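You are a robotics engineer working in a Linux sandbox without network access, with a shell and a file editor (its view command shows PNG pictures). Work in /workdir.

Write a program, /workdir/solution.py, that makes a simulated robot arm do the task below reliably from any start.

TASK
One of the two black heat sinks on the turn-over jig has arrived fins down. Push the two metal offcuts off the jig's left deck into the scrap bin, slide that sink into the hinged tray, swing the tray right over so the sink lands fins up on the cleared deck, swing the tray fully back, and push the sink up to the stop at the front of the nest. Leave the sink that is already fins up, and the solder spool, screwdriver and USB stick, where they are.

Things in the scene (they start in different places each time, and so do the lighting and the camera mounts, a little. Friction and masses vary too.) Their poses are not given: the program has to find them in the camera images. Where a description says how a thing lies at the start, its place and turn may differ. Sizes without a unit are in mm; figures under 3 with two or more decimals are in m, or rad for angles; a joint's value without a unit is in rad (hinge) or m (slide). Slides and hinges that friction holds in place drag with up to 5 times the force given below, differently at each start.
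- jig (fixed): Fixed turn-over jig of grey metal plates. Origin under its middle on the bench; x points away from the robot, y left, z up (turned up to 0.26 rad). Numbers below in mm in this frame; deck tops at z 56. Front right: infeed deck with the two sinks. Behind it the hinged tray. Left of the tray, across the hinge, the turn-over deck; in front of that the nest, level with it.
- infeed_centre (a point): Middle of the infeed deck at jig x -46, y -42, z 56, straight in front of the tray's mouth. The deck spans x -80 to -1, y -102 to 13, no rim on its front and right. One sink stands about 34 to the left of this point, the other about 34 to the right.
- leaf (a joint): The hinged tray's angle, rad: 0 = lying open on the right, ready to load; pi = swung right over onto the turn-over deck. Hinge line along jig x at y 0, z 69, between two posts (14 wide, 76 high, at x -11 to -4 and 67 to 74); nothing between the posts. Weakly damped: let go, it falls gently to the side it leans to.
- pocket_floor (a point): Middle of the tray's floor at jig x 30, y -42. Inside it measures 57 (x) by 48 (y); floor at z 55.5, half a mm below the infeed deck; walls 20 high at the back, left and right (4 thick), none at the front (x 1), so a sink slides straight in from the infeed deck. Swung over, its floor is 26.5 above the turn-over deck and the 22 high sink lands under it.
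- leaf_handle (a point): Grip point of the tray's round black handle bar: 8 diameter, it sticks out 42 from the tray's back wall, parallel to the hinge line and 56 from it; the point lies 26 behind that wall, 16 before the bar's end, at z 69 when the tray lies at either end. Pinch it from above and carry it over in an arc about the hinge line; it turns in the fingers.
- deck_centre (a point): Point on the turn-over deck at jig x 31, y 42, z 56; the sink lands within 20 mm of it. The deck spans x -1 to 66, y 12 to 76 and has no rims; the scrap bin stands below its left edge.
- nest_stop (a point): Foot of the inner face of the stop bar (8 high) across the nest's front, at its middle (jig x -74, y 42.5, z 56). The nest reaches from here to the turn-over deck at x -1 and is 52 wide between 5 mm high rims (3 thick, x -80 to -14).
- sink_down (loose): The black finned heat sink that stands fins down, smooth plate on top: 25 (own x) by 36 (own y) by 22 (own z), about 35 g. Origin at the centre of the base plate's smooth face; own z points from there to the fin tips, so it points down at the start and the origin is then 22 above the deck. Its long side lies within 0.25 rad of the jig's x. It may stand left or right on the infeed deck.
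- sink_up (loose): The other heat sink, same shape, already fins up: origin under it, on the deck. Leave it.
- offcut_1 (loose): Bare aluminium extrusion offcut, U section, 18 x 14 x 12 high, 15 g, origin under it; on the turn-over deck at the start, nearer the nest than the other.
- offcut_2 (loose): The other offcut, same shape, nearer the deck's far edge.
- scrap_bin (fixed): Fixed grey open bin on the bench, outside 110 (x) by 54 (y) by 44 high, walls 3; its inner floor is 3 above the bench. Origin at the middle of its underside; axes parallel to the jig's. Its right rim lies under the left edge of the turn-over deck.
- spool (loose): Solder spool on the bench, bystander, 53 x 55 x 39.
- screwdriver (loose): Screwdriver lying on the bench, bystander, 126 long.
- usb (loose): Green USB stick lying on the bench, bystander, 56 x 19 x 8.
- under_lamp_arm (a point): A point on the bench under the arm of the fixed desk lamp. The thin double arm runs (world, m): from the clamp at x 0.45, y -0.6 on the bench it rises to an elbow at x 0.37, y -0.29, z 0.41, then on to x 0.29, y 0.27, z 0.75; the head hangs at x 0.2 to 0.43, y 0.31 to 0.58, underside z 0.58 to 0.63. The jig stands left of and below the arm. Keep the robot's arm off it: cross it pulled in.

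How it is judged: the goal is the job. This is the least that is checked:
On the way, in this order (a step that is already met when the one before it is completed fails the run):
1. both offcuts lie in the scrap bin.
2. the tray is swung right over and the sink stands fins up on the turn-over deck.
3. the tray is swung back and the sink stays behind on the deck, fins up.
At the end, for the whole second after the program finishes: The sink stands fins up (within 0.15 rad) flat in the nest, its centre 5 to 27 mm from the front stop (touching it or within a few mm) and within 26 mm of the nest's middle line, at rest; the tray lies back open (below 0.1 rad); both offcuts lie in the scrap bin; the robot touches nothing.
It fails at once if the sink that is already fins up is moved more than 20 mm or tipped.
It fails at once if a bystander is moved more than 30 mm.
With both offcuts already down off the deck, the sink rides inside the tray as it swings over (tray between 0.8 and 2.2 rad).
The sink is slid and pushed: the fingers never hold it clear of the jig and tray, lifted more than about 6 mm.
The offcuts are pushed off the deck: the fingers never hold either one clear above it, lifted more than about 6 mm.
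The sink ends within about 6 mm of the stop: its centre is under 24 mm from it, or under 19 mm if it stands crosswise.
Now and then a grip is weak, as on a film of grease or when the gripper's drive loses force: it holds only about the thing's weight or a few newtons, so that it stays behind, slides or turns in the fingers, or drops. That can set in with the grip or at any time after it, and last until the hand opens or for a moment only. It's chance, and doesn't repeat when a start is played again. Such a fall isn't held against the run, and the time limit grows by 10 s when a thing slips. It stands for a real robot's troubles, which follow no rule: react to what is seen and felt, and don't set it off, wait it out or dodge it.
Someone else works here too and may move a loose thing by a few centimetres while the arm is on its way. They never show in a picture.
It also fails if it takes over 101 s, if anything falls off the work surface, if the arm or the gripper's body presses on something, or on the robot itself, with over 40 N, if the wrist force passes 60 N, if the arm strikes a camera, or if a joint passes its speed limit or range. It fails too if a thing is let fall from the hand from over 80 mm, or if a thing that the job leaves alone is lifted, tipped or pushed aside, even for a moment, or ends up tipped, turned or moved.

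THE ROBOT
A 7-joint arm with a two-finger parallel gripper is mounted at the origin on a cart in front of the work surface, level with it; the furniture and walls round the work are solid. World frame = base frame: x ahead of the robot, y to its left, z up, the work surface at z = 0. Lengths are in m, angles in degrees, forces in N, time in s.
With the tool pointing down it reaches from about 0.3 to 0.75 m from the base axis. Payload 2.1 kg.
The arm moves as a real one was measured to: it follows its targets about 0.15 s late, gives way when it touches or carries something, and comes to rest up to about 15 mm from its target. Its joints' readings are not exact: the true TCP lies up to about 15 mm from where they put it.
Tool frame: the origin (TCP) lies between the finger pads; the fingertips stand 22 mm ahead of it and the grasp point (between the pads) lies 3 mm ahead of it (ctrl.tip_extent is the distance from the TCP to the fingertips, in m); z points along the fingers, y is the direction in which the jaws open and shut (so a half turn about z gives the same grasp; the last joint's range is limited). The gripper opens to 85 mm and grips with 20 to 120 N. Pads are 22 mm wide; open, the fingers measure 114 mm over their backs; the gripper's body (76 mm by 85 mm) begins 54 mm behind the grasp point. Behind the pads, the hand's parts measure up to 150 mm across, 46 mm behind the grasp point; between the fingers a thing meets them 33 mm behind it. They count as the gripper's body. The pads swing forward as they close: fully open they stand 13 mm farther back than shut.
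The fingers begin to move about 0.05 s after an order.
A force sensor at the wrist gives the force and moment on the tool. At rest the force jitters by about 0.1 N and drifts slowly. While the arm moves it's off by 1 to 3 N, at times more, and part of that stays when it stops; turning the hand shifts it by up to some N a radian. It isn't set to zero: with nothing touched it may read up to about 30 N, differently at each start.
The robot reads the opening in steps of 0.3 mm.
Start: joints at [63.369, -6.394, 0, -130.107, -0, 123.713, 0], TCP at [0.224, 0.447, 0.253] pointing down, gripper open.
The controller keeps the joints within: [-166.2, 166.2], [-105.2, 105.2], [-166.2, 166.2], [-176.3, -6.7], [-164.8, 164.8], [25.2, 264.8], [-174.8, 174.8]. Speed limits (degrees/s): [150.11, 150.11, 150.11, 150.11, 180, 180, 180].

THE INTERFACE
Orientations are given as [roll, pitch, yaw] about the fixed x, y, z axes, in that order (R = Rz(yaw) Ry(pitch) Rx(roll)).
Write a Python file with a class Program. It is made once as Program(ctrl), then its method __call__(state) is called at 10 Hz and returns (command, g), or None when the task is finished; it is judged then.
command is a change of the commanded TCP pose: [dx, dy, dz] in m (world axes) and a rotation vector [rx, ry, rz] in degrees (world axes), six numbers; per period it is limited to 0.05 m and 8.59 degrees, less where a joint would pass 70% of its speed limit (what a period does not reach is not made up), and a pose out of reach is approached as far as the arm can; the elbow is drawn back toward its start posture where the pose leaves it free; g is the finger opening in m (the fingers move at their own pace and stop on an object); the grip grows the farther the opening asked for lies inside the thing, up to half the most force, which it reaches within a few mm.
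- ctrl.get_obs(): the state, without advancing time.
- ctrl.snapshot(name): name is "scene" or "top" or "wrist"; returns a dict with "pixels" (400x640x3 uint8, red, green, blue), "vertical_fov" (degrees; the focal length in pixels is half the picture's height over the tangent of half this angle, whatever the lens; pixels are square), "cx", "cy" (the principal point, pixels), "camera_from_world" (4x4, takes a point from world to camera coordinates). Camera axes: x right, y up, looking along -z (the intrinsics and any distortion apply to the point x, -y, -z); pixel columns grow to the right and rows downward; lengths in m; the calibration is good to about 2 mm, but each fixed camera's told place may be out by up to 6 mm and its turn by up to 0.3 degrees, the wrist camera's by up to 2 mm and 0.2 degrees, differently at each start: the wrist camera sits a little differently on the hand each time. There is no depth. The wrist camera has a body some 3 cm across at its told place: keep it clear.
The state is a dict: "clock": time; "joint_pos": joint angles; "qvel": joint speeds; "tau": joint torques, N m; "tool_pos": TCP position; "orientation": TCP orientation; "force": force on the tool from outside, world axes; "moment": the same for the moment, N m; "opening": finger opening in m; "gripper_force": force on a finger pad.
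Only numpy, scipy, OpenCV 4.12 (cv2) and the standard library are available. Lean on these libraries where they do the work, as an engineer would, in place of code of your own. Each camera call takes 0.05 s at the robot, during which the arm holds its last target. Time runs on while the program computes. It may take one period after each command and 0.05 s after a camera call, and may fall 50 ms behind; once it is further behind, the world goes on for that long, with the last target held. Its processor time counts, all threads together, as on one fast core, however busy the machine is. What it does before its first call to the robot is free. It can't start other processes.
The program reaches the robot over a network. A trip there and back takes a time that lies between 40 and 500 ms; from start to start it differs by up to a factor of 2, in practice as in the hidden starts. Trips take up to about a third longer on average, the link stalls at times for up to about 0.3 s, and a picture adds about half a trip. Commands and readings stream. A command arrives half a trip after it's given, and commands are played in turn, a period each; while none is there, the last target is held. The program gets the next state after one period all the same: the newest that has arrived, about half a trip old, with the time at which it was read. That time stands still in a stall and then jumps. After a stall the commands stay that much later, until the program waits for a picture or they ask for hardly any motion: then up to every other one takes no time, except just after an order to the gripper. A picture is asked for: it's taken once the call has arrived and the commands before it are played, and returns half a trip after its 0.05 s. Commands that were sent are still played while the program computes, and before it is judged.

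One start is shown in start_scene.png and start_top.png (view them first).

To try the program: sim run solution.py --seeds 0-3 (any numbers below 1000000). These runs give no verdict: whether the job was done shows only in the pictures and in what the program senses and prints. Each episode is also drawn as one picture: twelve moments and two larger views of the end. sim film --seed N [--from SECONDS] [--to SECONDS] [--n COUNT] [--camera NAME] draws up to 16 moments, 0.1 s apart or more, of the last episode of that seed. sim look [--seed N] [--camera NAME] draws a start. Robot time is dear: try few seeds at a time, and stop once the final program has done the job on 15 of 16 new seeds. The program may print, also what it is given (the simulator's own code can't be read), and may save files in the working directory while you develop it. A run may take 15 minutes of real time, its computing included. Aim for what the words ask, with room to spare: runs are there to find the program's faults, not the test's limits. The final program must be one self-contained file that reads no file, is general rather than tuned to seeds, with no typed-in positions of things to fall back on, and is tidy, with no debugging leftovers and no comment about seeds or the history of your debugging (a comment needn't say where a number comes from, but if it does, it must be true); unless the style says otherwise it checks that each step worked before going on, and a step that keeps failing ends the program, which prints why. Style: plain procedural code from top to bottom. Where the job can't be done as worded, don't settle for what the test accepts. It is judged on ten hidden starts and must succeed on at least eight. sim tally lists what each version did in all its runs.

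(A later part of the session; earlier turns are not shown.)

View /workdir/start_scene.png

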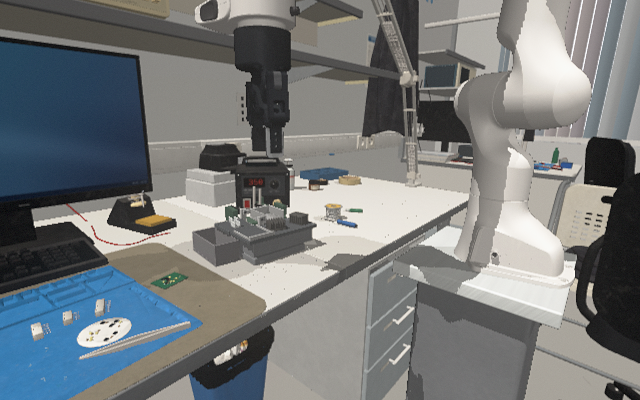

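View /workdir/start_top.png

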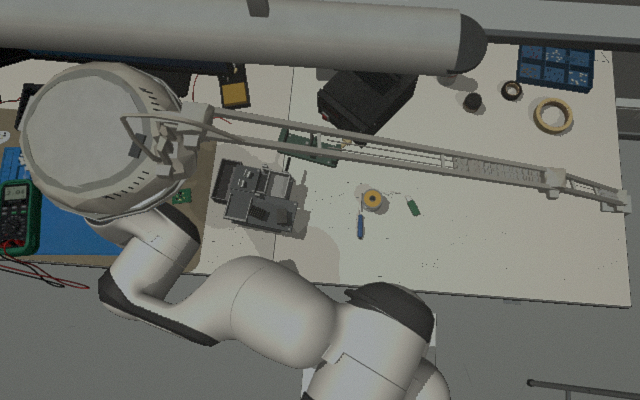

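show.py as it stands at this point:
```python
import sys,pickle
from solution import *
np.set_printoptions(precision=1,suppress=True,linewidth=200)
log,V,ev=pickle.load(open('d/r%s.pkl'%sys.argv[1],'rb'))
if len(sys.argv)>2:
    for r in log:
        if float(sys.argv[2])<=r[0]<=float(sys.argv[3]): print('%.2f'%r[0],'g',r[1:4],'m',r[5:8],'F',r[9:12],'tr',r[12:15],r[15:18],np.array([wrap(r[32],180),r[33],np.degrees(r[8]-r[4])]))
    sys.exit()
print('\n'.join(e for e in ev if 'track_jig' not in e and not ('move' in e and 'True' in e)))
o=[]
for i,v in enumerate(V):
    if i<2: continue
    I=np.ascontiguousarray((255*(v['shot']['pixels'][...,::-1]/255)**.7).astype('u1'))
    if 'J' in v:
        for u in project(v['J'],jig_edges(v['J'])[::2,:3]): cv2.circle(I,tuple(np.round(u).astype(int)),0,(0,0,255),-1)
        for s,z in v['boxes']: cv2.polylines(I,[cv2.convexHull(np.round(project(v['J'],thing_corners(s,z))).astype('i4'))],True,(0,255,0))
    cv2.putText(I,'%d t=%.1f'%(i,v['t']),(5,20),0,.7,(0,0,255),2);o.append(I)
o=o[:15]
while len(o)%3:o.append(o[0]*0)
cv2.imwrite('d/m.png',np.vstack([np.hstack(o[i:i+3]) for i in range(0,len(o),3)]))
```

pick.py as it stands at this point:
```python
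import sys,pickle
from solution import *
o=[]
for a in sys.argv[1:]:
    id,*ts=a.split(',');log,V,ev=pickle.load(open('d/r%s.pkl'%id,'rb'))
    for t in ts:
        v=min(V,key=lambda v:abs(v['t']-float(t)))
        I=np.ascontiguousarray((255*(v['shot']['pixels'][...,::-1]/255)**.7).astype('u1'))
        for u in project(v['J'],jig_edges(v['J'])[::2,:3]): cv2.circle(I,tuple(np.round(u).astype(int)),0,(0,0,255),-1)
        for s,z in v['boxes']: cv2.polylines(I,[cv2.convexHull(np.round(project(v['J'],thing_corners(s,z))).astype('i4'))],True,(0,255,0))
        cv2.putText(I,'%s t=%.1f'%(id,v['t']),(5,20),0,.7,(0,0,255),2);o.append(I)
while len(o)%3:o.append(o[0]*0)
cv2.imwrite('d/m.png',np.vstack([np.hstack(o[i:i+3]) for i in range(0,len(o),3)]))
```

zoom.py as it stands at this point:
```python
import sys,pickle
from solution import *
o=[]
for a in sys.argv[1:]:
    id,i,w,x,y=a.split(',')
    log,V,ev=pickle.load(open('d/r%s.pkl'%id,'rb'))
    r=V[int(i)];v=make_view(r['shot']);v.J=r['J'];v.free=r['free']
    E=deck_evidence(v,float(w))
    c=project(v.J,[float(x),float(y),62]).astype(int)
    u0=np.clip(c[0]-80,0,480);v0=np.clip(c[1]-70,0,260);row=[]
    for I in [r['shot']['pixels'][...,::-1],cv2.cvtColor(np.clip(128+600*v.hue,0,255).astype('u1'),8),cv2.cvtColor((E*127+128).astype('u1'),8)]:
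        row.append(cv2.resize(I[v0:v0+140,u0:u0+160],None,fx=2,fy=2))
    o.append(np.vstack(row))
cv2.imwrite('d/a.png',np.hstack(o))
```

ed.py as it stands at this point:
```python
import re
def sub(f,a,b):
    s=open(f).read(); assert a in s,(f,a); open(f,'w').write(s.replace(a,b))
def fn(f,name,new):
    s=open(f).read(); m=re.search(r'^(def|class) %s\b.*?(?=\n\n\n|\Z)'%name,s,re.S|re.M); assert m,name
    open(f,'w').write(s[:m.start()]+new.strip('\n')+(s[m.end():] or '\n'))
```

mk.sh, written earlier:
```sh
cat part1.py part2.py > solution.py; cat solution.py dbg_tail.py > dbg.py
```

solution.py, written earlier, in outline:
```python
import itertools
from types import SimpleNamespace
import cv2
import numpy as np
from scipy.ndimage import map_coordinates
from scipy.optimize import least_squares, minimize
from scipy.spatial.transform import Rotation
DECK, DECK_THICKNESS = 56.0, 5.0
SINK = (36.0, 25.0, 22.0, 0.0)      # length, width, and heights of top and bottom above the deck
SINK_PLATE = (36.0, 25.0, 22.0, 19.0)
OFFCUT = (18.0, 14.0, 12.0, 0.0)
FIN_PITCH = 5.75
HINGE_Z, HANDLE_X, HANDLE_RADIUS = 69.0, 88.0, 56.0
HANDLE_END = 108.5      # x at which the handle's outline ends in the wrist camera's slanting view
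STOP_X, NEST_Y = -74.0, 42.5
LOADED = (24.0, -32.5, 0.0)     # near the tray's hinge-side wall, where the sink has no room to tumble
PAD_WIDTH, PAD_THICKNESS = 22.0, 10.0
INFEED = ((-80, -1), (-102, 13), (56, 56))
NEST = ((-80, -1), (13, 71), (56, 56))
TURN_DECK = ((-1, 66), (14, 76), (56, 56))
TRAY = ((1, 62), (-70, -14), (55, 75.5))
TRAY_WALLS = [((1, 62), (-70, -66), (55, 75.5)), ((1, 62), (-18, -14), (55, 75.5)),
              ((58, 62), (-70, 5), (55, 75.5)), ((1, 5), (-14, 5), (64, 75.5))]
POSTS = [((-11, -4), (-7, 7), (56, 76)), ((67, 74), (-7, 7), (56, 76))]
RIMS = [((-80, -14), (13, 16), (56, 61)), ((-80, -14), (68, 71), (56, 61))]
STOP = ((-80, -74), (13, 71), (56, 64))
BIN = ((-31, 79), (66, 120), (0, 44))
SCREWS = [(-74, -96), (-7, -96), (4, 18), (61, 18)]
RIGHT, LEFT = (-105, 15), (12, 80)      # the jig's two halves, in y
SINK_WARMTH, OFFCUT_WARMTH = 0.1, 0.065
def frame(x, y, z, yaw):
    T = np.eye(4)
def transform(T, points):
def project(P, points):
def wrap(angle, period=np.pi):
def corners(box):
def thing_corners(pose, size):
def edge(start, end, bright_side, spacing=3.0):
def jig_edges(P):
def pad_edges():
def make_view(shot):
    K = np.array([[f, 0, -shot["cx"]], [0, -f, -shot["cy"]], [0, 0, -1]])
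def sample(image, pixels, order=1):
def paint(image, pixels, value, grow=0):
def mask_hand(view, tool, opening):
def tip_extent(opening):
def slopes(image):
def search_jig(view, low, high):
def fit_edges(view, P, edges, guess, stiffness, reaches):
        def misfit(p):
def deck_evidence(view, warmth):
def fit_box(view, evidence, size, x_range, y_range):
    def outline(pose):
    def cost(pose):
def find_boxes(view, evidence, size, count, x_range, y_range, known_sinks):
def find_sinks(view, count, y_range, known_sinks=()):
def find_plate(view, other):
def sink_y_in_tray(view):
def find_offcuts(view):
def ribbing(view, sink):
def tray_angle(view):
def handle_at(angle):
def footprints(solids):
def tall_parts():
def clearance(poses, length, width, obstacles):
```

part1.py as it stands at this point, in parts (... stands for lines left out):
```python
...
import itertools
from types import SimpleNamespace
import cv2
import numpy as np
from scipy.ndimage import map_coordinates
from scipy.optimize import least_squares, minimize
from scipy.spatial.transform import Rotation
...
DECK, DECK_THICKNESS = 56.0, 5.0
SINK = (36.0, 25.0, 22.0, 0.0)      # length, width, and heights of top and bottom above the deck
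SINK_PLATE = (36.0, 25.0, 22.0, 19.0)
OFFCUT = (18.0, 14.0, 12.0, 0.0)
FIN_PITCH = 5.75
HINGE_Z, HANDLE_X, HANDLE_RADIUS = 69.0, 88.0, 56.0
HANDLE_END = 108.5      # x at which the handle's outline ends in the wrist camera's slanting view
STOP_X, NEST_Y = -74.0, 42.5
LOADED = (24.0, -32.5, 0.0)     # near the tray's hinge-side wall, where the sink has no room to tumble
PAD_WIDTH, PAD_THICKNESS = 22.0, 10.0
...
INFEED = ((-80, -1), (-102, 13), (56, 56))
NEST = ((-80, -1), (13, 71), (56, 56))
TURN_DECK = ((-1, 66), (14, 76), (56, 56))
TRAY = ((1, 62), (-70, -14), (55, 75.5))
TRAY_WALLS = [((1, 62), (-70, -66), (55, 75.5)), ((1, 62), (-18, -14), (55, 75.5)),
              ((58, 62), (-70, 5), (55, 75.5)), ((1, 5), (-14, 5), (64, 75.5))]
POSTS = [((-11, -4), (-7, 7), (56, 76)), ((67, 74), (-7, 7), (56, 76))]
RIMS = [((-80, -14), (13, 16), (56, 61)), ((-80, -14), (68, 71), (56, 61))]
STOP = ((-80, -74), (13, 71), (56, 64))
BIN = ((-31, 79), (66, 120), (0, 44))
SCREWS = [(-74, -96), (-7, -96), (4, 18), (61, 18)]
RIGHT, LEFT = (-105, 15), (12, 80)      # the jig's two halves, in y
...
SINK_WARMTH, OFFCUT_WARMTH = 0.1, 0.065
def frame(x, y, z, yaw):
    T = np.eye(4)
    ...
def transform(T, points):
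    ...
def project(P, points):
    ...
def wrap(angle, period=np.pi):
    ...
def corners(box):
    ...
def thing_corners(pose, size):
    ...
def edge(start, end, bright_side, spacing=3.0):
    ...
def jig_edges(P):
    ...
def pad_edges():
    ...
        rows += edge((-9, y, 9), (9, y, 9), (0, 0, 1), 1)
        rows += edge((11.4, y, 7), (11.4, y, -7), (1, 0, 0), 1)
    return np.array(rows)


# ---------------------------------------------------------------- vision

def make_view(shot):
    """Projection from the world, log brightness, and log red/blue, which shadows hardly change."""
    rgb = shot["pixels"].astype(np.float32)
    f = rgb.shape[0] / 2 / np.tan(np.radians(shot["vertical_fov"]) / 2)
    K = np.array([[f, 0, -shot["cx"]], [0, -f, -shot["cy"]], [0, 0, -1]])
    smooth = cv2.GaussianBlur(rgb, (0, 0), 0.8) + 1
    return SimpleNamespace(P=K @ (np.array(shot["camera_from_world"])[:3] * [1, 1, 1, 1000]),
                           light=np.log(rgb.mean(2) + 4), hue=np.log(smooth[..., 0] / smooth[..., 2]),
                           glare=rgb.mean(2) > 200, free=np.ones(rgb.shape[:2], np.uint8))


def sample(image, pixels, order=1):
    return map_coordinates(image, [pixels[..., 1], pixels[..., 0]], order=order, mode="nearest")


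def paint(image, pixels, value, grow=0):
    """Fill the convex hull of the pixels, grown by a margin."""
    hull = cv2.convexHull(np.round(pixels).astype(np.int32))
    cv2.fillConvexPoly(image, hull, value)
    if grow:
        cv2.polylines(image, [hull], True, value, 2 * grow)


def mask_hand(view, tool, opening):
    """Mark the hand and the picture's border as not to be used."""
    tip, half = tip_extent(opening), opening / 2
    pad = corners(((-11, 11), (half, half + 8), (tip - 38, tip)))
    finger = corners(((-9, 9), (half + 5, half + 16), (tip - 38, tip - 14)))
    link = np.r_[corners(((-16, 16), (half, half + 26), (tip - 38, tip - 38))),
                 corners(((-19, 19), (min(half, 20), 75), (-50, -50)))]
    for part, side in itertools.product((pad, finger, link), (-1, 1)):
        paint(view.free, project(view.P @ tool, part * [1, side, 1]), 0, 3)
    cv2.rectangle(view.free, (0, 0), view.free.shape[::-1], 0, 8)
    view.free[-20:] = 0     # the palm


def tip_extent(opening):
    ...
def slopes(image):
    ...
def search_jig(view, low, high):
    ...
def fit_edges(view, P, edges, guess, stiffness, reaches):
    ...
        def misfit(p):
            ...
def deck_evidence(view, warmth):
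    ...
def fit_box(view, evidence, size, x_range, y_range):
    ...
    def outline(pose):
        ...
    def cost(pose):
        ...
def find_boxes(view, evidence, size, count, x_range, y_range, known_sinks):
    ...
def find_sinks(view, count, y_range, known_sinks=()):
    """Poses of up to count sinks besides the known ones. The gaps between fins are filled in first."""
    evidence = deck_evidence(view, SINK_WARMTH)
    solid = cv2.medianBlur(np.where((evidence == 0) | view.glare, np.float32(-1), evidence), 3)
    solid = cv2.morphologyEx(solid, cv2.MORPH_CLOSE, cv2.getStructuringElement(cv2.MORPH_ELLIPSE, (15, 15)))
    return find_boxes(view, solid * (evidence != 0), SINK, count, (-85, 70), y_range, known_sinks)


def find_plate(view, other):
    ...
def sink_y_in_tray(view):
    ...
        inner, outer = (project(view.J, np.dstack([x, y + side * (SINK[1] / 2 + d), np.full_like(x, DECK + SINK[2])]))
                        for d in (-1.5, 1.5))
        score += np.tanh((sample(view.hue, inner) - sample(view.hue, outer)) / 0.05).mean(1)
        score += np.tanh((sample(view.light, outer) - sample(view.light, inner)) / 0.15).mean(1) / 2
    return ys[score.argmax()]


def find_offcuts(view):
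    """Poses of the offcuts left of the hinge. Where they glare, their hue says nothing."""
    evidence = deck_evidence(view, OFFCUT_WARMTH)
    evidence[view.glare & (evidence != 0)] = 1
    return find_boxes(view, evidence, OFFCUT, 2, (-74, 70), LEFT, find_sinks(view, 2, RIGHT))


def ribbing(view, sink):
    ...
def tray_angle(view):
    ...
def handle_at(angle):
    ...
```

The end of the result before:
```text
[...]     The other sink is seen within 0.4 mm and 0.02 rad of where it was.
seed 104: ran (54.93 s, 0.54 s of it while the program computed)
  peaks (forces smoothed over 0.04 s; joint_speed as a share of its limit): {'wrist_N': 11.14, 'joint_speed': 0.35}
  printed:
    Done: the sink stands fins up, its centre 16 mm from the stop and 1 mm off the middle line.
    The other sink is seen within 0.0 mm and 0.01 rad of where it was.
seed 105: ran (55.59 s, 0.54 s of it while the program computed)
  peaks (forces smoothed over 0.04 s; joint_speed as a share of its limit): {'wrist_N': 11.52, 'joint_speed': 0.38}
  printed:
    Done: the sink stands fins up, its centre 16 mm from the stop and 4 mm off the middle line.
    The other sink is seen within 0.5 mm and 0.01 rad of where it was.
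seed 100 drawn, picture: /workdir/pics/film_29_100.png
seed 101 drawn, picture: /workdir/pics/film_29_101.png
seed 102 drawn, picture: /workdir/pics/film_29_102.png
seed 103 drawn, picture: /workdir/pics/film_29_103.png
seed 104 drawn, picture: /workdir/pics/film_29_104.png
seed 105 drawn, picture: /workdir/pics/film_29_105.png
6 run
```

```bash
cd /workdir; sim run dbg.py --seeds 100 | tee d/o.txt; id=$(grep -o 'ID [0-9]*' d/o.txt | tail -1 | cut -c4-); python3 show.py $id 32 48 | awk 'NR%2==0' | tr -s ' ' | cut -d'[' -f1-6; python3 pick.py $id,30,41,48
```

View /workdir/d/m.png

```text
seed 100: ran (62.42 s, 0.61 s of it while the program computed)
  peaks (forces smoothed over 0.04 s; joint_speed as a share of its limit): {'wrist_N': 12.01, 'joint_speed': 0.37}
  printed:
    13.6 clear_offcuts () -> 
    13.6 tell_sinks_apart ( ) -> ([-46.36 -77.44  -0.15] [-46.13 -10.69  -1.56])
    26.3 load_tray ( [-46.36 -77.44  -0.15] [-46.13 -10.69  -1.56]) -> None
    33.3 carry_handle ( 0 3.142) -> True
    38.1 carry_handle ( 3.142 0) -> True
    41.1 look_at_tray () -> 0.033
    The fingers met something on the way down; looking again.
    44.3 descend ( 55.102 35.911 83.380 0 1.500) -> False
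    The fingers met something on the way down; looking again.
    47.7 descend ( 55.453 35.908 83.380 0 1.500) -> False
    The fingers met something on the way down; looking again.
    50.8 descend ( 55.222 35.487 83.380 0 1.500) -> False
    The fingers met something on the way down; looking again.
    53.9 descend ( 55.328 35.492 83.380 0 1.500) -> False
    The fingers met something on the way down; looking again.
    57.2 descend ( 55.281 35.445 83.380 0 1.500) -> False
    The fingers met something on the way down; looking again.
    60.4 descend ( 55.283 35.443 83.380 0 1.500) -> False
    Stopped: the sink does not reach the stop
    ID 58777 jig [435.27 307.64   2.41  -0.28] 58.6 fit_box  -> ([19.17 35.44 -0.2 ] 0.775)
seed 100 drawn, picture: /workdir/pics/film_30_100.png
1 run
32.20 g [88. 56. 78.8] m [ 86.1 52.4 104.2] F [-1.7 1.2 2.8] tr [0.4 0.6 1.1] [ 5. 5.8 44.4] 
32.41 g [88. 56. 78.8] m [86.1 56.5 87.3] F [-1.3 1.2 3.6] tr [0.4 0.6 1.1] [ 5. 5.8 45.5] 
32.61 g [88. 56. 78.8] m [86.2 57.1 81.2] F [-4.8 -2.1 5.6] tr [0.4 0.6 1.1] [ 5. 5.8 46. ] 
32.81 g [88. 56. 78.8] m [86.2 57.1 81.2] F [-4.7 -2.1 5.1] tr [0.4 0.6 1.1] [ 5. 5.8 46.1] 
33.01 g [88. 56. 78.8] m [86.2 57.1 81.2] F [-4.7 -2.2 5.1] tr [0.4 0.6 1.1] [24. 5.8 46.1] 
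33.21 g [88. 56. 78.8] m [86.4 56.8 80.7] F [-0.3 0.2 -0.2] tr [0.4 0.6 1.1] [24. 15.6 0. ] 
33.42 g [88. 56. 78.8] m [86.9 55.9 79.3] F [-0.1 0.1 -0.4] tr [0.4 0.6 1.1] [24. 24.1 0. ] 
33.61 g [88. 56. 78.8] m [87. 55.9 79.3] F [-0.1 -0. -0.3] tr [0.4 0.6 1.1] [24. 24.1 0. ] 
33.81 g [88. 56. 78.8] m [87. 55.9 79.3] F [-0.1 0.1 -0.5] tr [0.4 0.6 1.1] [19. 24.1 0. ] 
34.01 g [88. 56. 78.8] m [87. 55.9 79.3] F [-0.1 -0.1 -0.4] tr [0.4 0.6 1.1] [ 9. 24.1 0. ] 
34.21 g [88. 56. 78.8] m [87. 55.9 79.3] F [ 0. 0. -0.3] tr [0.4 0.6 1.1] [ 5. 14.2 0. ] 
34.41 g [88. 56. 78.8] m [87.1 57.2 79.5] F [-1.5 -0.5 1. ] tr [0.4 0.6 1.1] [ 5. 6.1 45.1] 
34.59 g [88. 55.4 87.2] m [87.1 57.1 79.5] F [-1.6 -0.4 1.4] tr [0.4 0.6 1.1] [ 5. 6.1 45.3] 
34.81 g [ 88. 50.5 103.1] m [87.1 57.2 79.5] F [-1.5 -0.5 1.4] tr [0.4 0.6 1.1] [ 5. 6.1 45.3] 
35.01 g [ 88. 41.1 116.9] m [87.3 57.3 80.5] F [-2.2 -1.1 -3.8] tr [0.4 0.6 1.1] [ 5. 6.1 44.9] 
35.21 g [ 88. 28. 127.3] m [87.5 56. 91. ] F [-3.6 -0. -6. ] tr [0.4 0.6 1.1] [ 5. 6.1 44.4] 
35.40 g [ 88. 12.5 133.4] m [ 87.7 50.4 107. ] F [-3.8 2.8 -6.1] tr [0.4 0.6 1.1] [ 5. 5.8 43.7] 
35.61 g [ 88. -4.2 134.7] m [ 87.9 40.6 121. ] F [-4.9 3.2 -3.1] tr [0.4 0.6 1.1] [ 5. 5.8 43.1] 
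35.79 g [ 88. -20.5 131. ] m [ 88. 29.1 130.3] F [-2.4 6.5 -1. ] tr [0.4 0.6 1.1] [ 5. 5.8 42.9] 
36.02 g [ 88. -34.9 122.6] m [ 88.4 11.8 138. ] F [-4.3 5.5 9.1] tr [0.4 0.6 1.1] [ 5. 5.8 43. ] 
36.18 g [ 88. -46.3 110.4] m [ 88.5 -2.7 140.1] F [-2.9 5. 5.4] tr [0.4 0.6 1.1] [ 5. 5.8 41.8] 
36.40 g [ 88. -53.5 95.3] m [ 89.1 -25.5 132.7] F [-3.2 -0.6 11. ] tr [0.4 0.6 1.1] [ 5. 5.8 43.8] 
36.61 g [ 88. -55.9 81.6] m [ 89.3 -42.3 117.9] F [1.8 1.9 0.7] tr [0.4 0.6 1.1] [ 5. 5.8 44.2] 
36.81 g [ 88. -56. 78.8] m [ 89.4 -50.6 102.8] F [ 1.6 -1.4 3.6] tr [0.4 0.6 1.1] [ 5. 5.8 45.7] 
37.01 g [ 88. -56. 78.8] m [ 89.4 -54.4 87.1] F [ 0.8 -1.8 3.1] tr [0.4 0.6 1.1] [ 5. 5.8 46.6] 
37.21 g [ 88. -56. 78.8] m [ 89.5 -54.8 80.4] F [ 1.1 -1.5 2.2] tr [0.4 0.6 1.1] [ 5. 5.8 46.9] 
37.39 g [ 88. -56. 78.8] m [ 89.5 -54.8 80.4] F [ 0.9 -1.5 1.5] tr [0.4 0.6 1.1] [ 5. 5.8 46.8] 
37.60 g [ 88. -56. 78.8] m [ 89.5 -54.9 80.4] F [ 0.2 -1. 1.8] tr [0.4 0.6 1.1] [24. 5.8 46.8] 
37.76 g [ 88. -56. 78.8] m [ 89.5 -54.9 80.3] F [ 0.1 0.1 -0.6] tr [0.4 0.6 1.1] [24. 8.5 0. ] 
37.76 g [ 88. -56. 78.8] m [ 89.5 -54.9 80.3] F [ 0.1 0.1 -0.6] tr [0.4 0.6 1.1] [24. 8.5 0. ] 
38.21 g [ 88. -56. 87.1] m [ 89.1 -55.3 79.5] F [-0. -0. -0.5] tr [0.2 0.5 1.1] [24. 24.1 0. ] 
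38.41 g [ 88. -56. 103.7] m [ 89.1 -55.3 79.5] F [-0.4 -0.1 -0.4] tr [-0. 0.4 1.1] [24. 24.1 0. ] 
38.61 g [ 88. -56. 120.3] m [ 89.1 -55.4 79.5] F [-0.2 0.1 -0.4] tr [-0.1 0.4 1.1] [24. 24.1 0. ] 
38.80 g [ 88. -56. 136.9] m [ 90. -54.6 82. ] F [ 0.1 0. -1.1] tr [-0.1 0.4 1.1] [24. 24.1 0. ] 
38.99 g [ 88. -56. 153.4] m [ 90.9 -53.7 96.6] F [ 0.1 -0.2 -0.4] tr [-0.2 0.4 1.1] [24. 24.1 0. ] 
39.21 g [ 88. -56. 167.2] m [ 90.5 -53.9 118. ] F [-0.5 -0.1 -1. ] tr [-0.2 0.4 1.1] [24. 24.1 0. ] 
39.41 g [ 88.8 -51.3 170. ] m [ 91. -53.4 134.3] F [-0.8 -0.8 -0.6] tr [-0.3 0.3 1.1] [ 0. 24.1 0. ] 
39.61 g [ 93. -28. 170.] m [ 91.5 -53.1 150.1] F [-0.1 0. -0.3] tr [-0.6 0.2 1.2] [ 0. 24.1 0. ] 
39.81 g [ 97.2 -4.7 170. ] m [ 91.2 -53.5 165.4] F [-0.2 -0.1 -0.1] tr [-0.7 0.2 1.2] [ 0. 24.1 0. ] 
40.00 g [ 98. 0. 170.] m [ 90.2 -51.5 170.4] F [ 0.2 -1.4 -1. ] tr [-0.7 0.2 1.2] [0. 0.7 0. ] 
40.21 g [ 98. 0. 170.] m [ 89.7 -31.3 172.8] F [-0.1 -0.5 -0.3] tr [-0.7 0.2 1.1] [0. 0. 0.] 
40.42 g [ 98. 0. 170.] m [ 93.7 -4.6 171.9] F [-0.3 0.6 -0.7] tr [-0.2 -0.1 0.7] [0. 0. 0.] 
40.55 g [ 94.9 3.6 167.9] m [ 97.5 3.6 169.7] F [ 0.1 -0.2 -0.4] tr [-0.2 -0.3 0.7] [6. 0. 0.] 
41.28 g [ 82.4 17.5 151.5] m [ 97.7 3.4 169.7] F [-0.1 0. -0.4] tr [-0.4 -0.5 0.7] [6. 0.7 0. ] 
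41.48 g [ 67.5 34.2 131.8] m [ 95.7 3.9 168.1] F [ 0.6 -1.7 0.3] tr [-0.5 -0.5 0.7] [6. 6.1 0. ] 
41.69 g [ 60. 42.5 122. ] m [ 79.4 17.2 151.9] F [ 0.3 -0.1 -0.6] tr [-0.5 -0.5 0.7] [6. 6.1 0. ] 
41.89 g [ 60. 42.5 122. ] m [ 63.1 34.7 129.5] F [ 0.7 0.5 -0.7] tr [-0.4 -0.5 0.7] [6. 6.1 0. ] 
42.09 g [ 60. 42.5 122. ] m [ 57.6 41.4 119.1] F [-0.4 0.1 -1.1] tr [-0.2 -0.4 0.9] [6. 6.1 0. ] 
42.62 g [ 58.1 38.9 114.7] m [ 59.7 41.9 119.3] F [ 0.2 -0.3 -0.5] tr [-0.2 -0.6 0.9] [6. 6.1 0. ] 
42.83 g [ 55.1 35.9 108. ] m [ 59.8 42. 119.5] F [ 0.2 -0.3 -0.6] tr [-0.1 -0.8 0.9] [6. 6.1 0. ] 
43.03 g [ 55.1 35.9 108. ] m [ 57.5 39.4 115.6] F [-0. 0.2 0.4] tr [-0. -0.9 0.9] [6. 6.1 0. ] 
43.23 g [ 55.1 35.9 108. ] m [ 54.2 35.9 107.4] F [-0.1 -0.3 -1.2] tr [ 0.1 -1. 0.9] [6. 6.1 0. ] 
43.43 g [ 55.1 35.9 104.5] m [ 54.3 36.1 107.1] F [-0.3 -0.2 0.1] tr [ 0.3 -1. 0.9] [6. 6.1 0. ] 
43.60 g [55.1 35.9 97.4] m [ 54.3 36.1 107.1] F [-0.3 -0.3 -0. ] tr [ 0.4 -1.1 0.9] [6. 6.1 0. ] 
43.83 g [55.1 35.9 90.4] m [ 54.3 36.1 106.2] F [-0.6 -0.5 0.6] tr [ 0.5 -1.2 0.9] [6. 6.1 0. ] 
44.02 g [55.1 35.9 84.6] m [54. 35.5 99.5] F [-0.4 0.1 -0.1] tr [ 0.7 -1.2 0.9] [6. 6.1 0. ] 
44.23 g [55.1 35.9 83.4] m [54.3 35.5 91.4] F [-0.1 -0.7 1.6] tr [ 0.9 -1.2 0.9] [6. 6.1 1. ] 
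44.42 g [54.9 35.5 98.8] m [54.9 35.5 91. ] F [-2.2 -2.2 7.5] tr [ 0.9 -1.2 0.9] [6. 6.1 3.7] 
44.63 g [ 54.9 35.5 114.3] m [54.9 35.5 91.1] F [-2.1 -1.8 6.5] tr [ 0.9 -1.2 0.9] [6. 6.1 3.4] 
44.83 g [ 54.9 35.5 122. ] m [55.9 36.6 94.3] F [-0.7 -0.5 -0.8] tr [ 0.9 -1.2 0.8] [6. 6.1 0. ] 
45.03 g [ 58.7 40.8 122. ] m [ 58.5 39.1 109.2] F [-0.6 -0.2 -0.1] tr [ 0.6 -1.3 0.9] [6. 6.1 0. ] 
45.23 g [ 60. 42.5 122. ] m [ 58.3 38.4 121.2] F [-0.5 -0.7 0.4] tr [ 0.2 -1.4 0.9] [6. 6.1 0. ] 
45.42 g [ 60. 42.5 122. ] m [ 59.5 38.9 121.9] F [-0.7 -0.3 -0.4] tr [ 0. -1.2 1. ] [6. 6.1 0. ] 
45.88 g [ 57.7 39.3 115.2] m [ 61.4 41.8 122.1] F [-0.5 -0.4 -0.2] tr [-0.3 -1. 1. ] [6. 6.1 0. ] 
46.12 g [ 55.5 35.9 108. ] m [ 61.3 41.8 121.9] F [-0.5 -0.3 -0.1] tr [-0.5 -0.7 1. ] [6. 6.1 0. ] 
46.29 g [ 55.5 35.9 108. ] m [ 58.4 38.3 116.5] F [ 0.3 -0.8 0.5] tr [-0.6 -0.5 1. ] [6. 6.1 0. ] 
46.51 g [ 55.5 35.9 108. ] m [ 55.5 34.6 107.1] F [-0.5 -0.2 -0.5] tr [-0.6 -0.2 1. ] [6. 6.1 0. ] 
46.70 g [ 55.5 35.9 108. ] m [ 55.5 34.9 106.9] F [-0.3 -0.4 -0.3] tr [-0.5 -0. 1.2] [6. 6.1 0. ] 
46.90 g [ 55.5 35.9 104.5] m [ 55.3 35.1 106.9] F [ 0. -0.1 -0. ] tr [-0.4 0.1 1.3] [6. 6.1 0. ] 
47.10 g [55.5 35.9 97.4] m [ 55.3 35.1 106.9] F [0.3 0.1 0.1] tr [-0.4 0.3 1.3] [6. 6.1 0. ] 
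47.31 g [55.5 35.9 90.4] m [ 55. 35. 105.7] F [-0.2 0. 0.4] tr [-0.3 0.4 1.3] [6. 6.1 0. ] 
47.51 g [55.5 35.9 84.6] m [55.1 35.3 98.5] F [0. 0.2 0.2] tr [-0.2 0.5 1.3] [6. 6.1 0. ] 
47.71 g [55.5 35.5 93.8] m [55.5 35.5 91.3] F [-1.8 -3.3 9.7] tr [-0.1 0.5 1.2] [6. 6.1 4.9] 
47.91 g [ 55.5 35.5 106.6] m [55.5 35.4 91.4] F [-1.6 -2.4 8.1] tr [-0.1 0.6 1.2] [6. 6.1 4. ]
```

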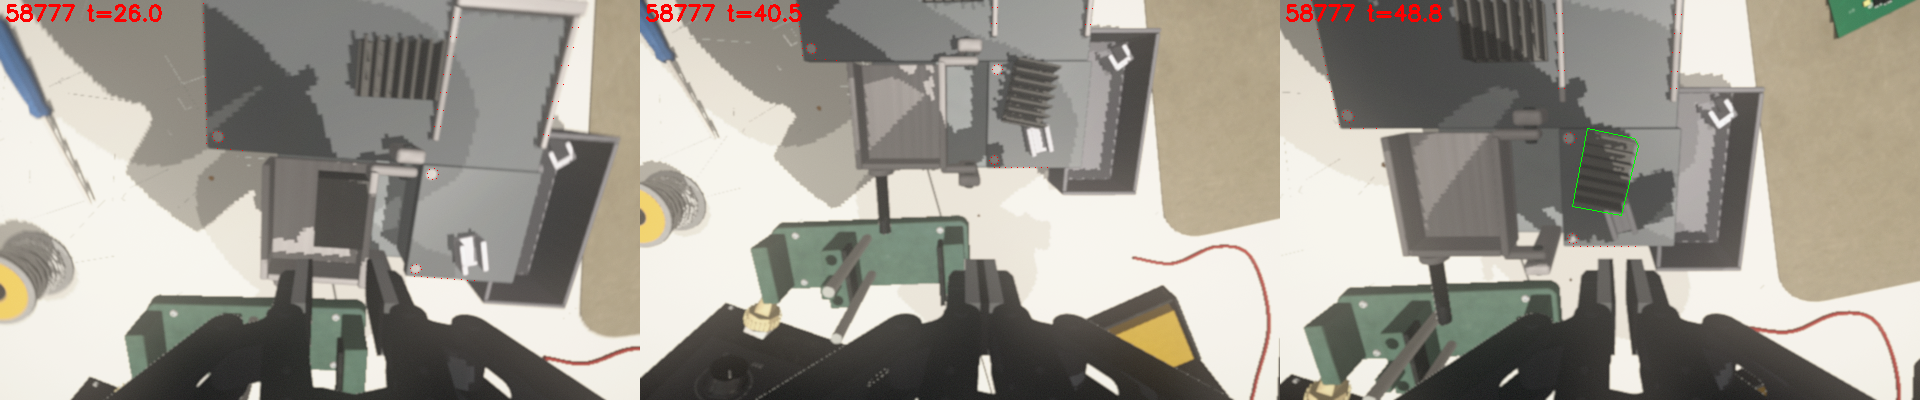

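```bash
cd /workdir; python3 -c "
import pickle
print('\n'.join(e for e in pickle.load(open('d/r58777.pkl','rb'))[2] if 'fit_box' in e and float(e.split()[0])<14))"; python3 zoom.py 58777,3,.065,30,45 58777,4,.065,30,45 58777,5,.065,30,45 58777,8,.065,30,45 25095,3,.065,30,45 1238,3,.065,30,45; python3 -c "
import pickle,glob
for f in glob.glob('d/r*.pkl'): print(f,[e.split()[-1] for e in pickle.load(open(f,'rb'))[2] if 'fit_box' in e][:12])"
```

View /workdir/d/a.png

```text
4.0 fit_box  -> ([-46.32 -78.    -0.12] 0.794)
4.0 fit_box  -> ([-46.16 -10.58  -1.55] 0.772)
4.0 fit_box  -> ([46.23 44.05  0.39] 0.189)
5.3 fit_box  -> ([-41.11 -85.05   1.55] 0.259)
5.3 fit_box  -> ([-46.21  -9.98  -1.56] 0.327)
5.3 fit_box  -> ([16.52 51.91  0.41] 0.531)
5.3 fit_box  -> ([65.38 50.17 -1.43] 0.064)
12.2 fit_box  -> ([-46.36 -77.44  -0.15] 0.793)
12.2 fit_box  -> ([-46.13 -10.69  -1.56] 0.780)
12.2 fit_box  -> ([46.4  43.99  0.4 ] 0.188)
13.6 fit_box  -> ([-41.18 -84.51   1.53] 0.291)
13.6 fit_box  -> ([-45.96  -9.97  -1.56] 0.357)
13.6 fit_box  -> ([58.87 44.12 -0.79] 0.060)
13.6 fit_box  -> ([-46.36 -77.44  -0.15] 0.793)
13.6 fit_box  -> ([-46.13 -10.69  -1.56] 0.780)
d/r1929.pkl ['0.728)', '0.786)', '0.736)', '0.785)', '0.384)', '0.327)', '0.733)', '0.782)', '0.345)', '-0.000)', '0.742)', '0.784)']
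d/r23047.pkl ['0.862)', '0.827)', '0.873)', '0.778)', '0.859)', '0.822)', '0.886)', '-0.000)', '0.862)', '0.830)', '-0.000)', '0.862)']
d/r6920.pkl ['0.802)', '0.738)', '0.852)', '0.792)', '0.763)', '0.691)', '0.862)', '0.810)', '0.733)', '0.048)', '0.866)', '0.820)']
d/r1238.pkl ['0.736)', '0.786)', '0.448)', '0.346)', '0.739)', '0.776)', '0.425)', '-0.000)', '0.735)', '0.778)', '-0.000)', '0.735)']
d/r25095.pkl ['0.811)', '0.791)', '0.904)', '0.816)', '0.813)', '0.795)', '0.811)', '-0.000)', '0.819)', '0.804)', '-0.000)', '0.819)']
d/r24824.pkl ['0.808)', '0.784)', '0.828)', '0.796)', '0.816)', '0.783)', '0.827)', '-0.000)', '0.823)', '0.789)', '-0.000)', '0.823)']
d/r57954.pkl ['0.957)', '0.841)', '0.842)', '0.871)', '0.956)', '0.847)', '0.846)', '-0.000)', '0.961)', '0.852)', '-0.000)', '0.961)']
d/r25691.pkl ['0.715)', '0.734)', '0.800)', '0.754)', '0.905)', '0.920)', '0.800)', '0.761)', '0.922)', '-0.000)', '0.798)', '0.762)']
d/r13656.pkl ['0.925)', '0.789)', '0.706)', '0.700)', '0.945)', '0.803)', '0.728)', '-0.000)', '0.946)', '0.805)', '-0.000)', '0.946)']
d/r58777.pkl ['0.794)', '0.772)', '0.189)', '0.259)', '0.327)', '0.531)', '0.064)', '0.793)', '0.780)', '0.188)', '0.291)', '0.357)']
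d/r10643.pkl ['0.744)', '0.785)', '0.485)', '0.443)', '0.748)', '0.793)', '0.528)', '-0.000)', '0.753)', '0.790)', '-0.000)', '0.753)']
d/r38004.pkl ['0.963)', '0.789)', '0.896)', '0.859)', '0.963)', '0.792)', '0.864)', '-0.000)', '0.964)', '0.792)', '-0.000)', '0.964)']
d/r16744.pkl ['0.928)', '0.849)', '0.524)', '0.535)', '0.927)', '0.848)', '0.543)', '-0.000)', '0.930)', '0.850)', '-0.000)', '0.930)']
```

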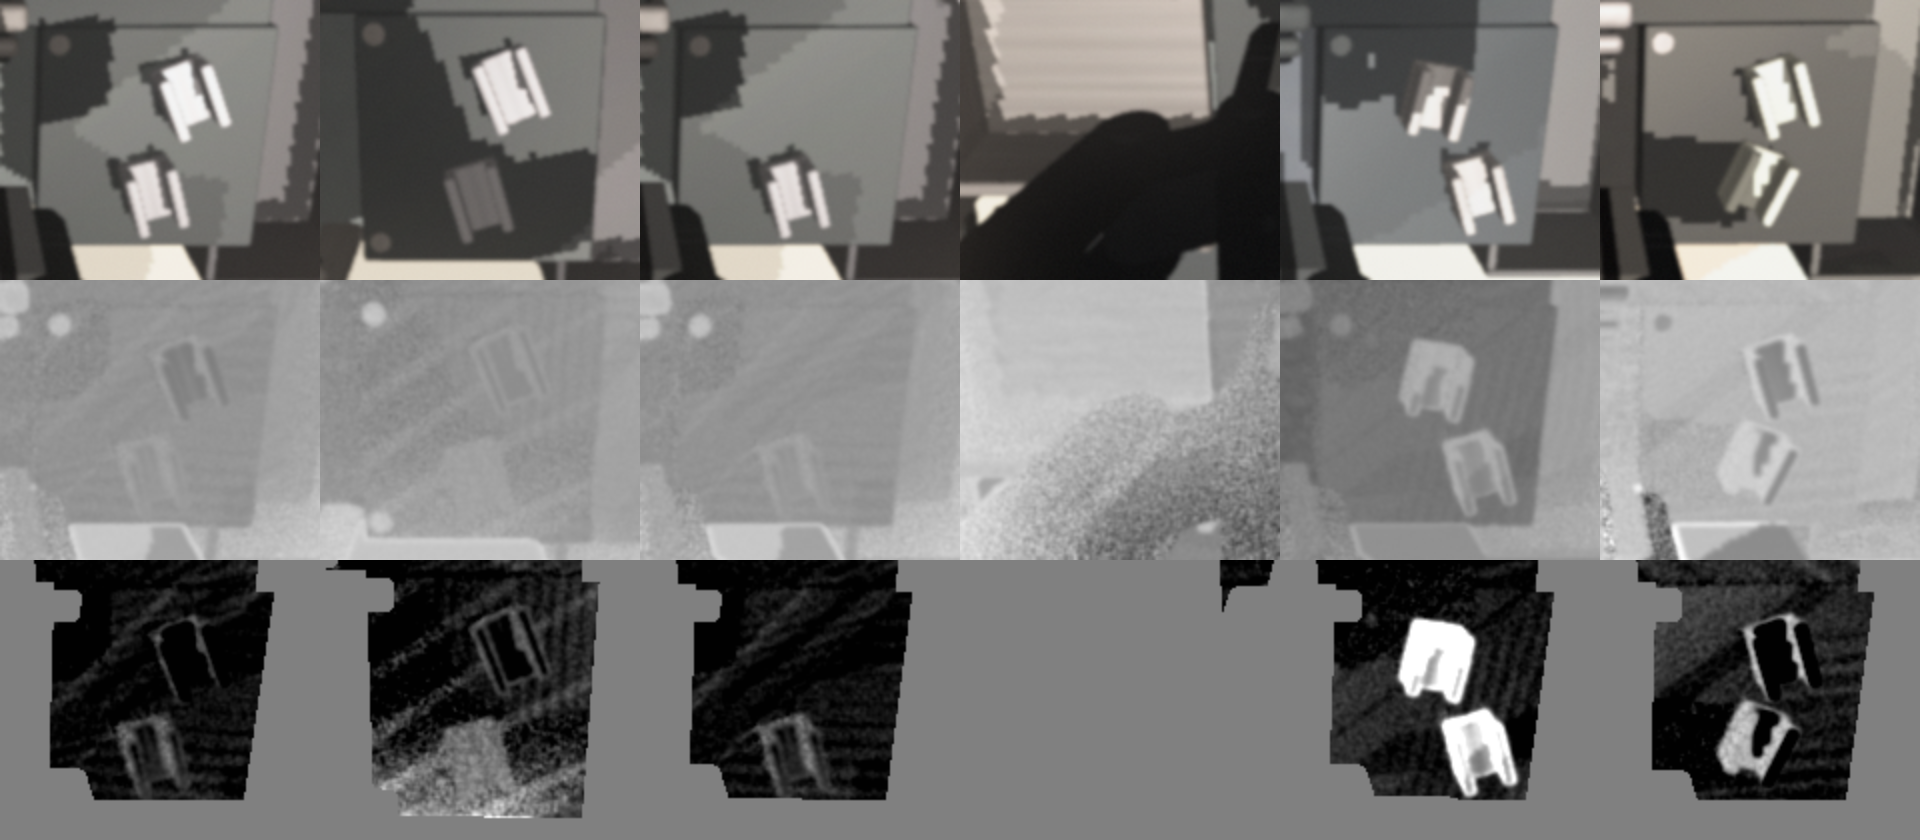

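```bash
cd /workdir; python3 - <<'E'
from ed import *
A,B='part1.py','part2.py'
fn(A,'make_view','''
def make_view(shot):
    """Projection from the world, log brightness, and two colour ratios that shadows hardly change."""
    rgb = shot["pixels"].astype(np.float32)
    f = rgb.shape[0] / 2 / np.tan(np.radians(shot["vertical_fov"]) / 2)
    K = np.array([[f, 0, -shot["cx"]], [0, -f, -shot["cy"]], [0, 0, -1]])
    red, green, blue = cv2.split(np.log(cv2.GaussianBlur(rgb, (0, 0), 0.8) + 1))
    return SimpleNamespace(P=K @ (np.array(shot["camera_from_world"])[:3] * [1, 1, 1, 1000]),
                           light=np.log(rgb.mean(2) + 4), hue=red - blue, tint=green - (red + blue) / 2,
                           glare=rgb.mean(2) > 200, free=np.ones(rgb.shape[:2], np.uint8))
''')
fn(A,'find_offcuts','''
def find_offcuts(view, swept):
    """Poses of the offcuts left of the hinge, which differ from the deck in colour or in brightness.

    A small bright patch may be mere light between shadows, so it is ignored where the fingers have swept.
    """
    warm = deck_evidence(view, OFFCUT_WARMTH)
    on_deck = warm != 0
    tint = cv2.GaussianBlur(view.tint, (0, 0), 1.5)
    tinted = np.abs(tint - np.median(tint[on_deck])) / 0.018 - 1
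    surround = cv2.morphologyEx(np.where(on_deck, view.light, view.light.max()), cv2.MORPH_OPEN, disc(45))
    unswept = np.zeros_like(view.free)
    paint(unswept, project(view.J, corners(TURN_DECK)), 1)
    for ends in swept:
        paint(unswept, project(view.J, np.vstack([thing_corners((*end, 0), OFFCUT) for end in ends])), 0)
    bright = (view.light - surround) / 0.3 * unswept - 1
    evidence = np.clip(np.max([warm, tinted, bright, 2.0 * view.glare - 1], axis=0), -1, 1)
    evidence = cv2.medianBlur(np.where(on_deck, evidence, -1).astype(np.float32), 5)
    evidence = cv2.morphologyEx(evidence, cv2.MORPH_CLOSE, disc(7)) * on_deck
    return find_boxes(view, evidence, OFFCUT, 2, (-74, 70), LEFT, find_sinks(view, 2, RIGHT))
''')
sub(A,"cv2.getStructuringElement(cv2.MORPH_ELLIPSE, (15, 15))","disc(15)")
sub(A,"def mask_hand(",'''def disc(size):
    return cv2.getStructuringElement(cv2.MORPH_ELLIPSE, (size, size))


def mask_hand(''')
E
sh mk.sh; cat > off2.py <<'E'
import pickle,glob,time
from solution import *
import solution as S
np.set_printoptions(precision=1,suppress=True,linewidth=200)
fb=S.fit_box;sc=[]
def f(*a):
    r=fb(*a)
    if a[2]==OFFCUT: sc.append('%s %.2f'%(r[0][:2].round(),r[1]))
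    return r
S.fit_box=f
for id in sorted(glob.glob('d/r*.pkl')):
  log,V,ev=pickle.load(open(id,'rb'))
  for grey in (0,1):
   print('\n'+id,'nocolour' if grey else '        ',end=' ')
   for i,r in enumerate(V[3:7]):
    h=log[np.abs(log[:,0]-r['t']).argmin(),5:9]
    if abs(h[3])>1 or h[0]<0: continue
    v=make_view(r['shot']);v.free=r['free'];v.J=r['J'];sc.clear()
    if grey: v.hue*=0;v.tint*=0
    t=time.time();find_offcuts(v,[]);print(*sc,'|',end=' ')
print(time.time()-t)
E
python3 off2.py
```

```text

d/r10643.pkl          [17. 48.] 0.80 [44. 51.] 0.74 | [45. 51.] 0.73 [ 8. 62.] 0.37 | [ 7. 61.] 0.33 [69. 12.] -0.00 | 
d/r10643.pkl nocolour [16. 49.] 0.69 [44. 51.] 0.41 | [45. 51.] 0.33 [ 9. 64.] 0.34 | [ 8. 64.] 0.29 [69. 12.] -0.00 | 
d/r1238.pkl          [17. 46.] 0.80 [42. 45.] 0.68 | [14. 48.] 0.80 [19. 44.] 0.11 | [69. 12.] -0.00 | 
d/r1238.pkl nocolour [18. 47.] 0.78 [42. 45.] 0.49 | [13. 48.] 0.78 [19. 44.] 0.10 | [69. 12.] -0.00 | 
d/r13656.pkl          [42. 49.] 0.82 [15. 49.] 0.85 | [43. 49.] 0.81 [ 3. 38.] 0.37 | [ 2. 38.] 0.38 [69. 12.] -0.00 | 
d/r13656.pkl nocolour [12. 49.] 0.56 [43. 50.] 0.26 | [43. 50.] 0.23 [ 2. 35.] 0.23 | [ 2. 35.] 0.20 [69. 12.] -0.00 | 
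d/r16744.pkl          [18. 39.] 0.83 [45. 42.] 0.80 | [45. 42.] 0.79 [69. 12.] -0.00 | [ 7. 72.] 0.04 | 
d/r16744.pkl nocolour [45. 42.] 0.77 [18. 39.] 0.82 | [46. 42.] 0.74 [69. 12.] -0.00 | [69. 12.] -0.00 | 
d/r1929.pkl          [21. 44.] 0.87 [44. 55.] 0.61 | [44. 55.] 0.63 [69. 12.] -0.00 | [69. 12.] -0.00 | 
d/r1929.pkl nocolour [22. 44.] 0.73 [44. 55.] 0.34 | [45. 57.] 0.34 [69. 12.] -0.00 | [69. 12.] -0.00 | 
d/r23047.pkl          [17. 47.] 0.97 [45. 42.] 0.83 | [17. 47.] 0.95 [ 6. 30.] 0.33 | [ 5. 25.] 0.38 [18. 32.] 0.04 | 
d/r23047.pkl nocolour [45. 42.] 0.70 [ 6. 32.] 0.71 | [17. 43.] 0.62 [ 7. 46.] 0.30 | [ 5. 26.] 0.33 [15. 33.] 0.03 | 
d/r24824.pkl          [38. 39.] 0.95 [14. 53.] 0.85 | [14. 53.] 0.86 [69. 12.] -0.00 | [69. 12.] -0.00 | 
d/r24824.pkl nocolour [38. 38.] 0.87 [14. 54.] 0.45 | [12. 54.] 0.58 [69. 12.] -0.00 | [69. 12.] -0.00 | 
d/r25095.pkl          [18. 42.] 0.95 [43. 56.] 0.84 | [44. 56.] 0.85 [23. 45.] 0.12 | [69. 12.] -0.00 | 
d/r25095.pkl nocolour [41. 54.] 0.55 [20. 43.] 0.47 | [42. 54.] 0.54 [23. 45.] 0.06 | [69. 12.] -0.00 | 
d/r25691.pkl          [40. 44.] 0.95 [15. 45.] 0.93 | [14. 45.] 0.93 [69. 12.] -0.00 | [69. 12.] -0.00 | 
d/r25691.pkl nocolour [15. 46.] 0.28 [42. 46.] 0.15 | [15. 46.] 0.23 [69. 12.] -0.00 | [69. 12.] -0.00 | 
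d/r38004.pkl          [43. 47.] 0.91 [17. 52.] 0.90 | [17. 52.] 0.87 [69. 12.] -0.00 | [69. 12.] -0.00 | 
d/r38004.pkl nocolour [17. 52.] 0.67 [42. 48.] 0.42 | [17. 52.] 0.60 [69. 12.] -0.00 | [69. 12.] -0.00 | 
d/r57954.pkl          [45. 48.] 0.87 [16. 39.] 0.93 | [45. 49.] 0.87 [ 6. 33.] 0.57 | [ 6. 33.] 0.45 [69. 12.] -0.00 | 
d/r57954.pkl nocolour [15. 39.] 0.79 [45. 48.] 0.55 | [45. 48.] 0.55 [ 6. 33.] 0.57 | [ 6. 33.] 0.45 [69. 12.] -0.00 | 
d/r58777.pkl          [22. 37.] 0.98 [43. 43.] 0.65 | [17. 49.] 1.00 [47. 45.] 0.79 | [42. 43.] 0.67 [69. 12.] -0.00 | [47. 45.] 0.80 [59. 44.] 0.04 | 
d/r58777.pkl nocolour [23. 37.] 0.98 [42. 43.] 0.58 | [17. 49.] 1.00 [46. 44.] 0.72 | [42. 42.] 0.58 [69. 12.] -0.00 | [46. 44.] 0.73 [-74.  12.] -0.00 | 
d/r6920.pkl          [42. 46.] 0.80 [16. 41.] 0.81 | [42. 46.] 0.77 [-73.  65.] 0.05 | [-73.  67.] 0.07 | 
d/r6920.pkl nocolour [16. 41.] 0.61 [36. 44.] 0.26 | [41. 46.] 0.18 | [69. 12.] -0.00 | 0.05869603157043457
```

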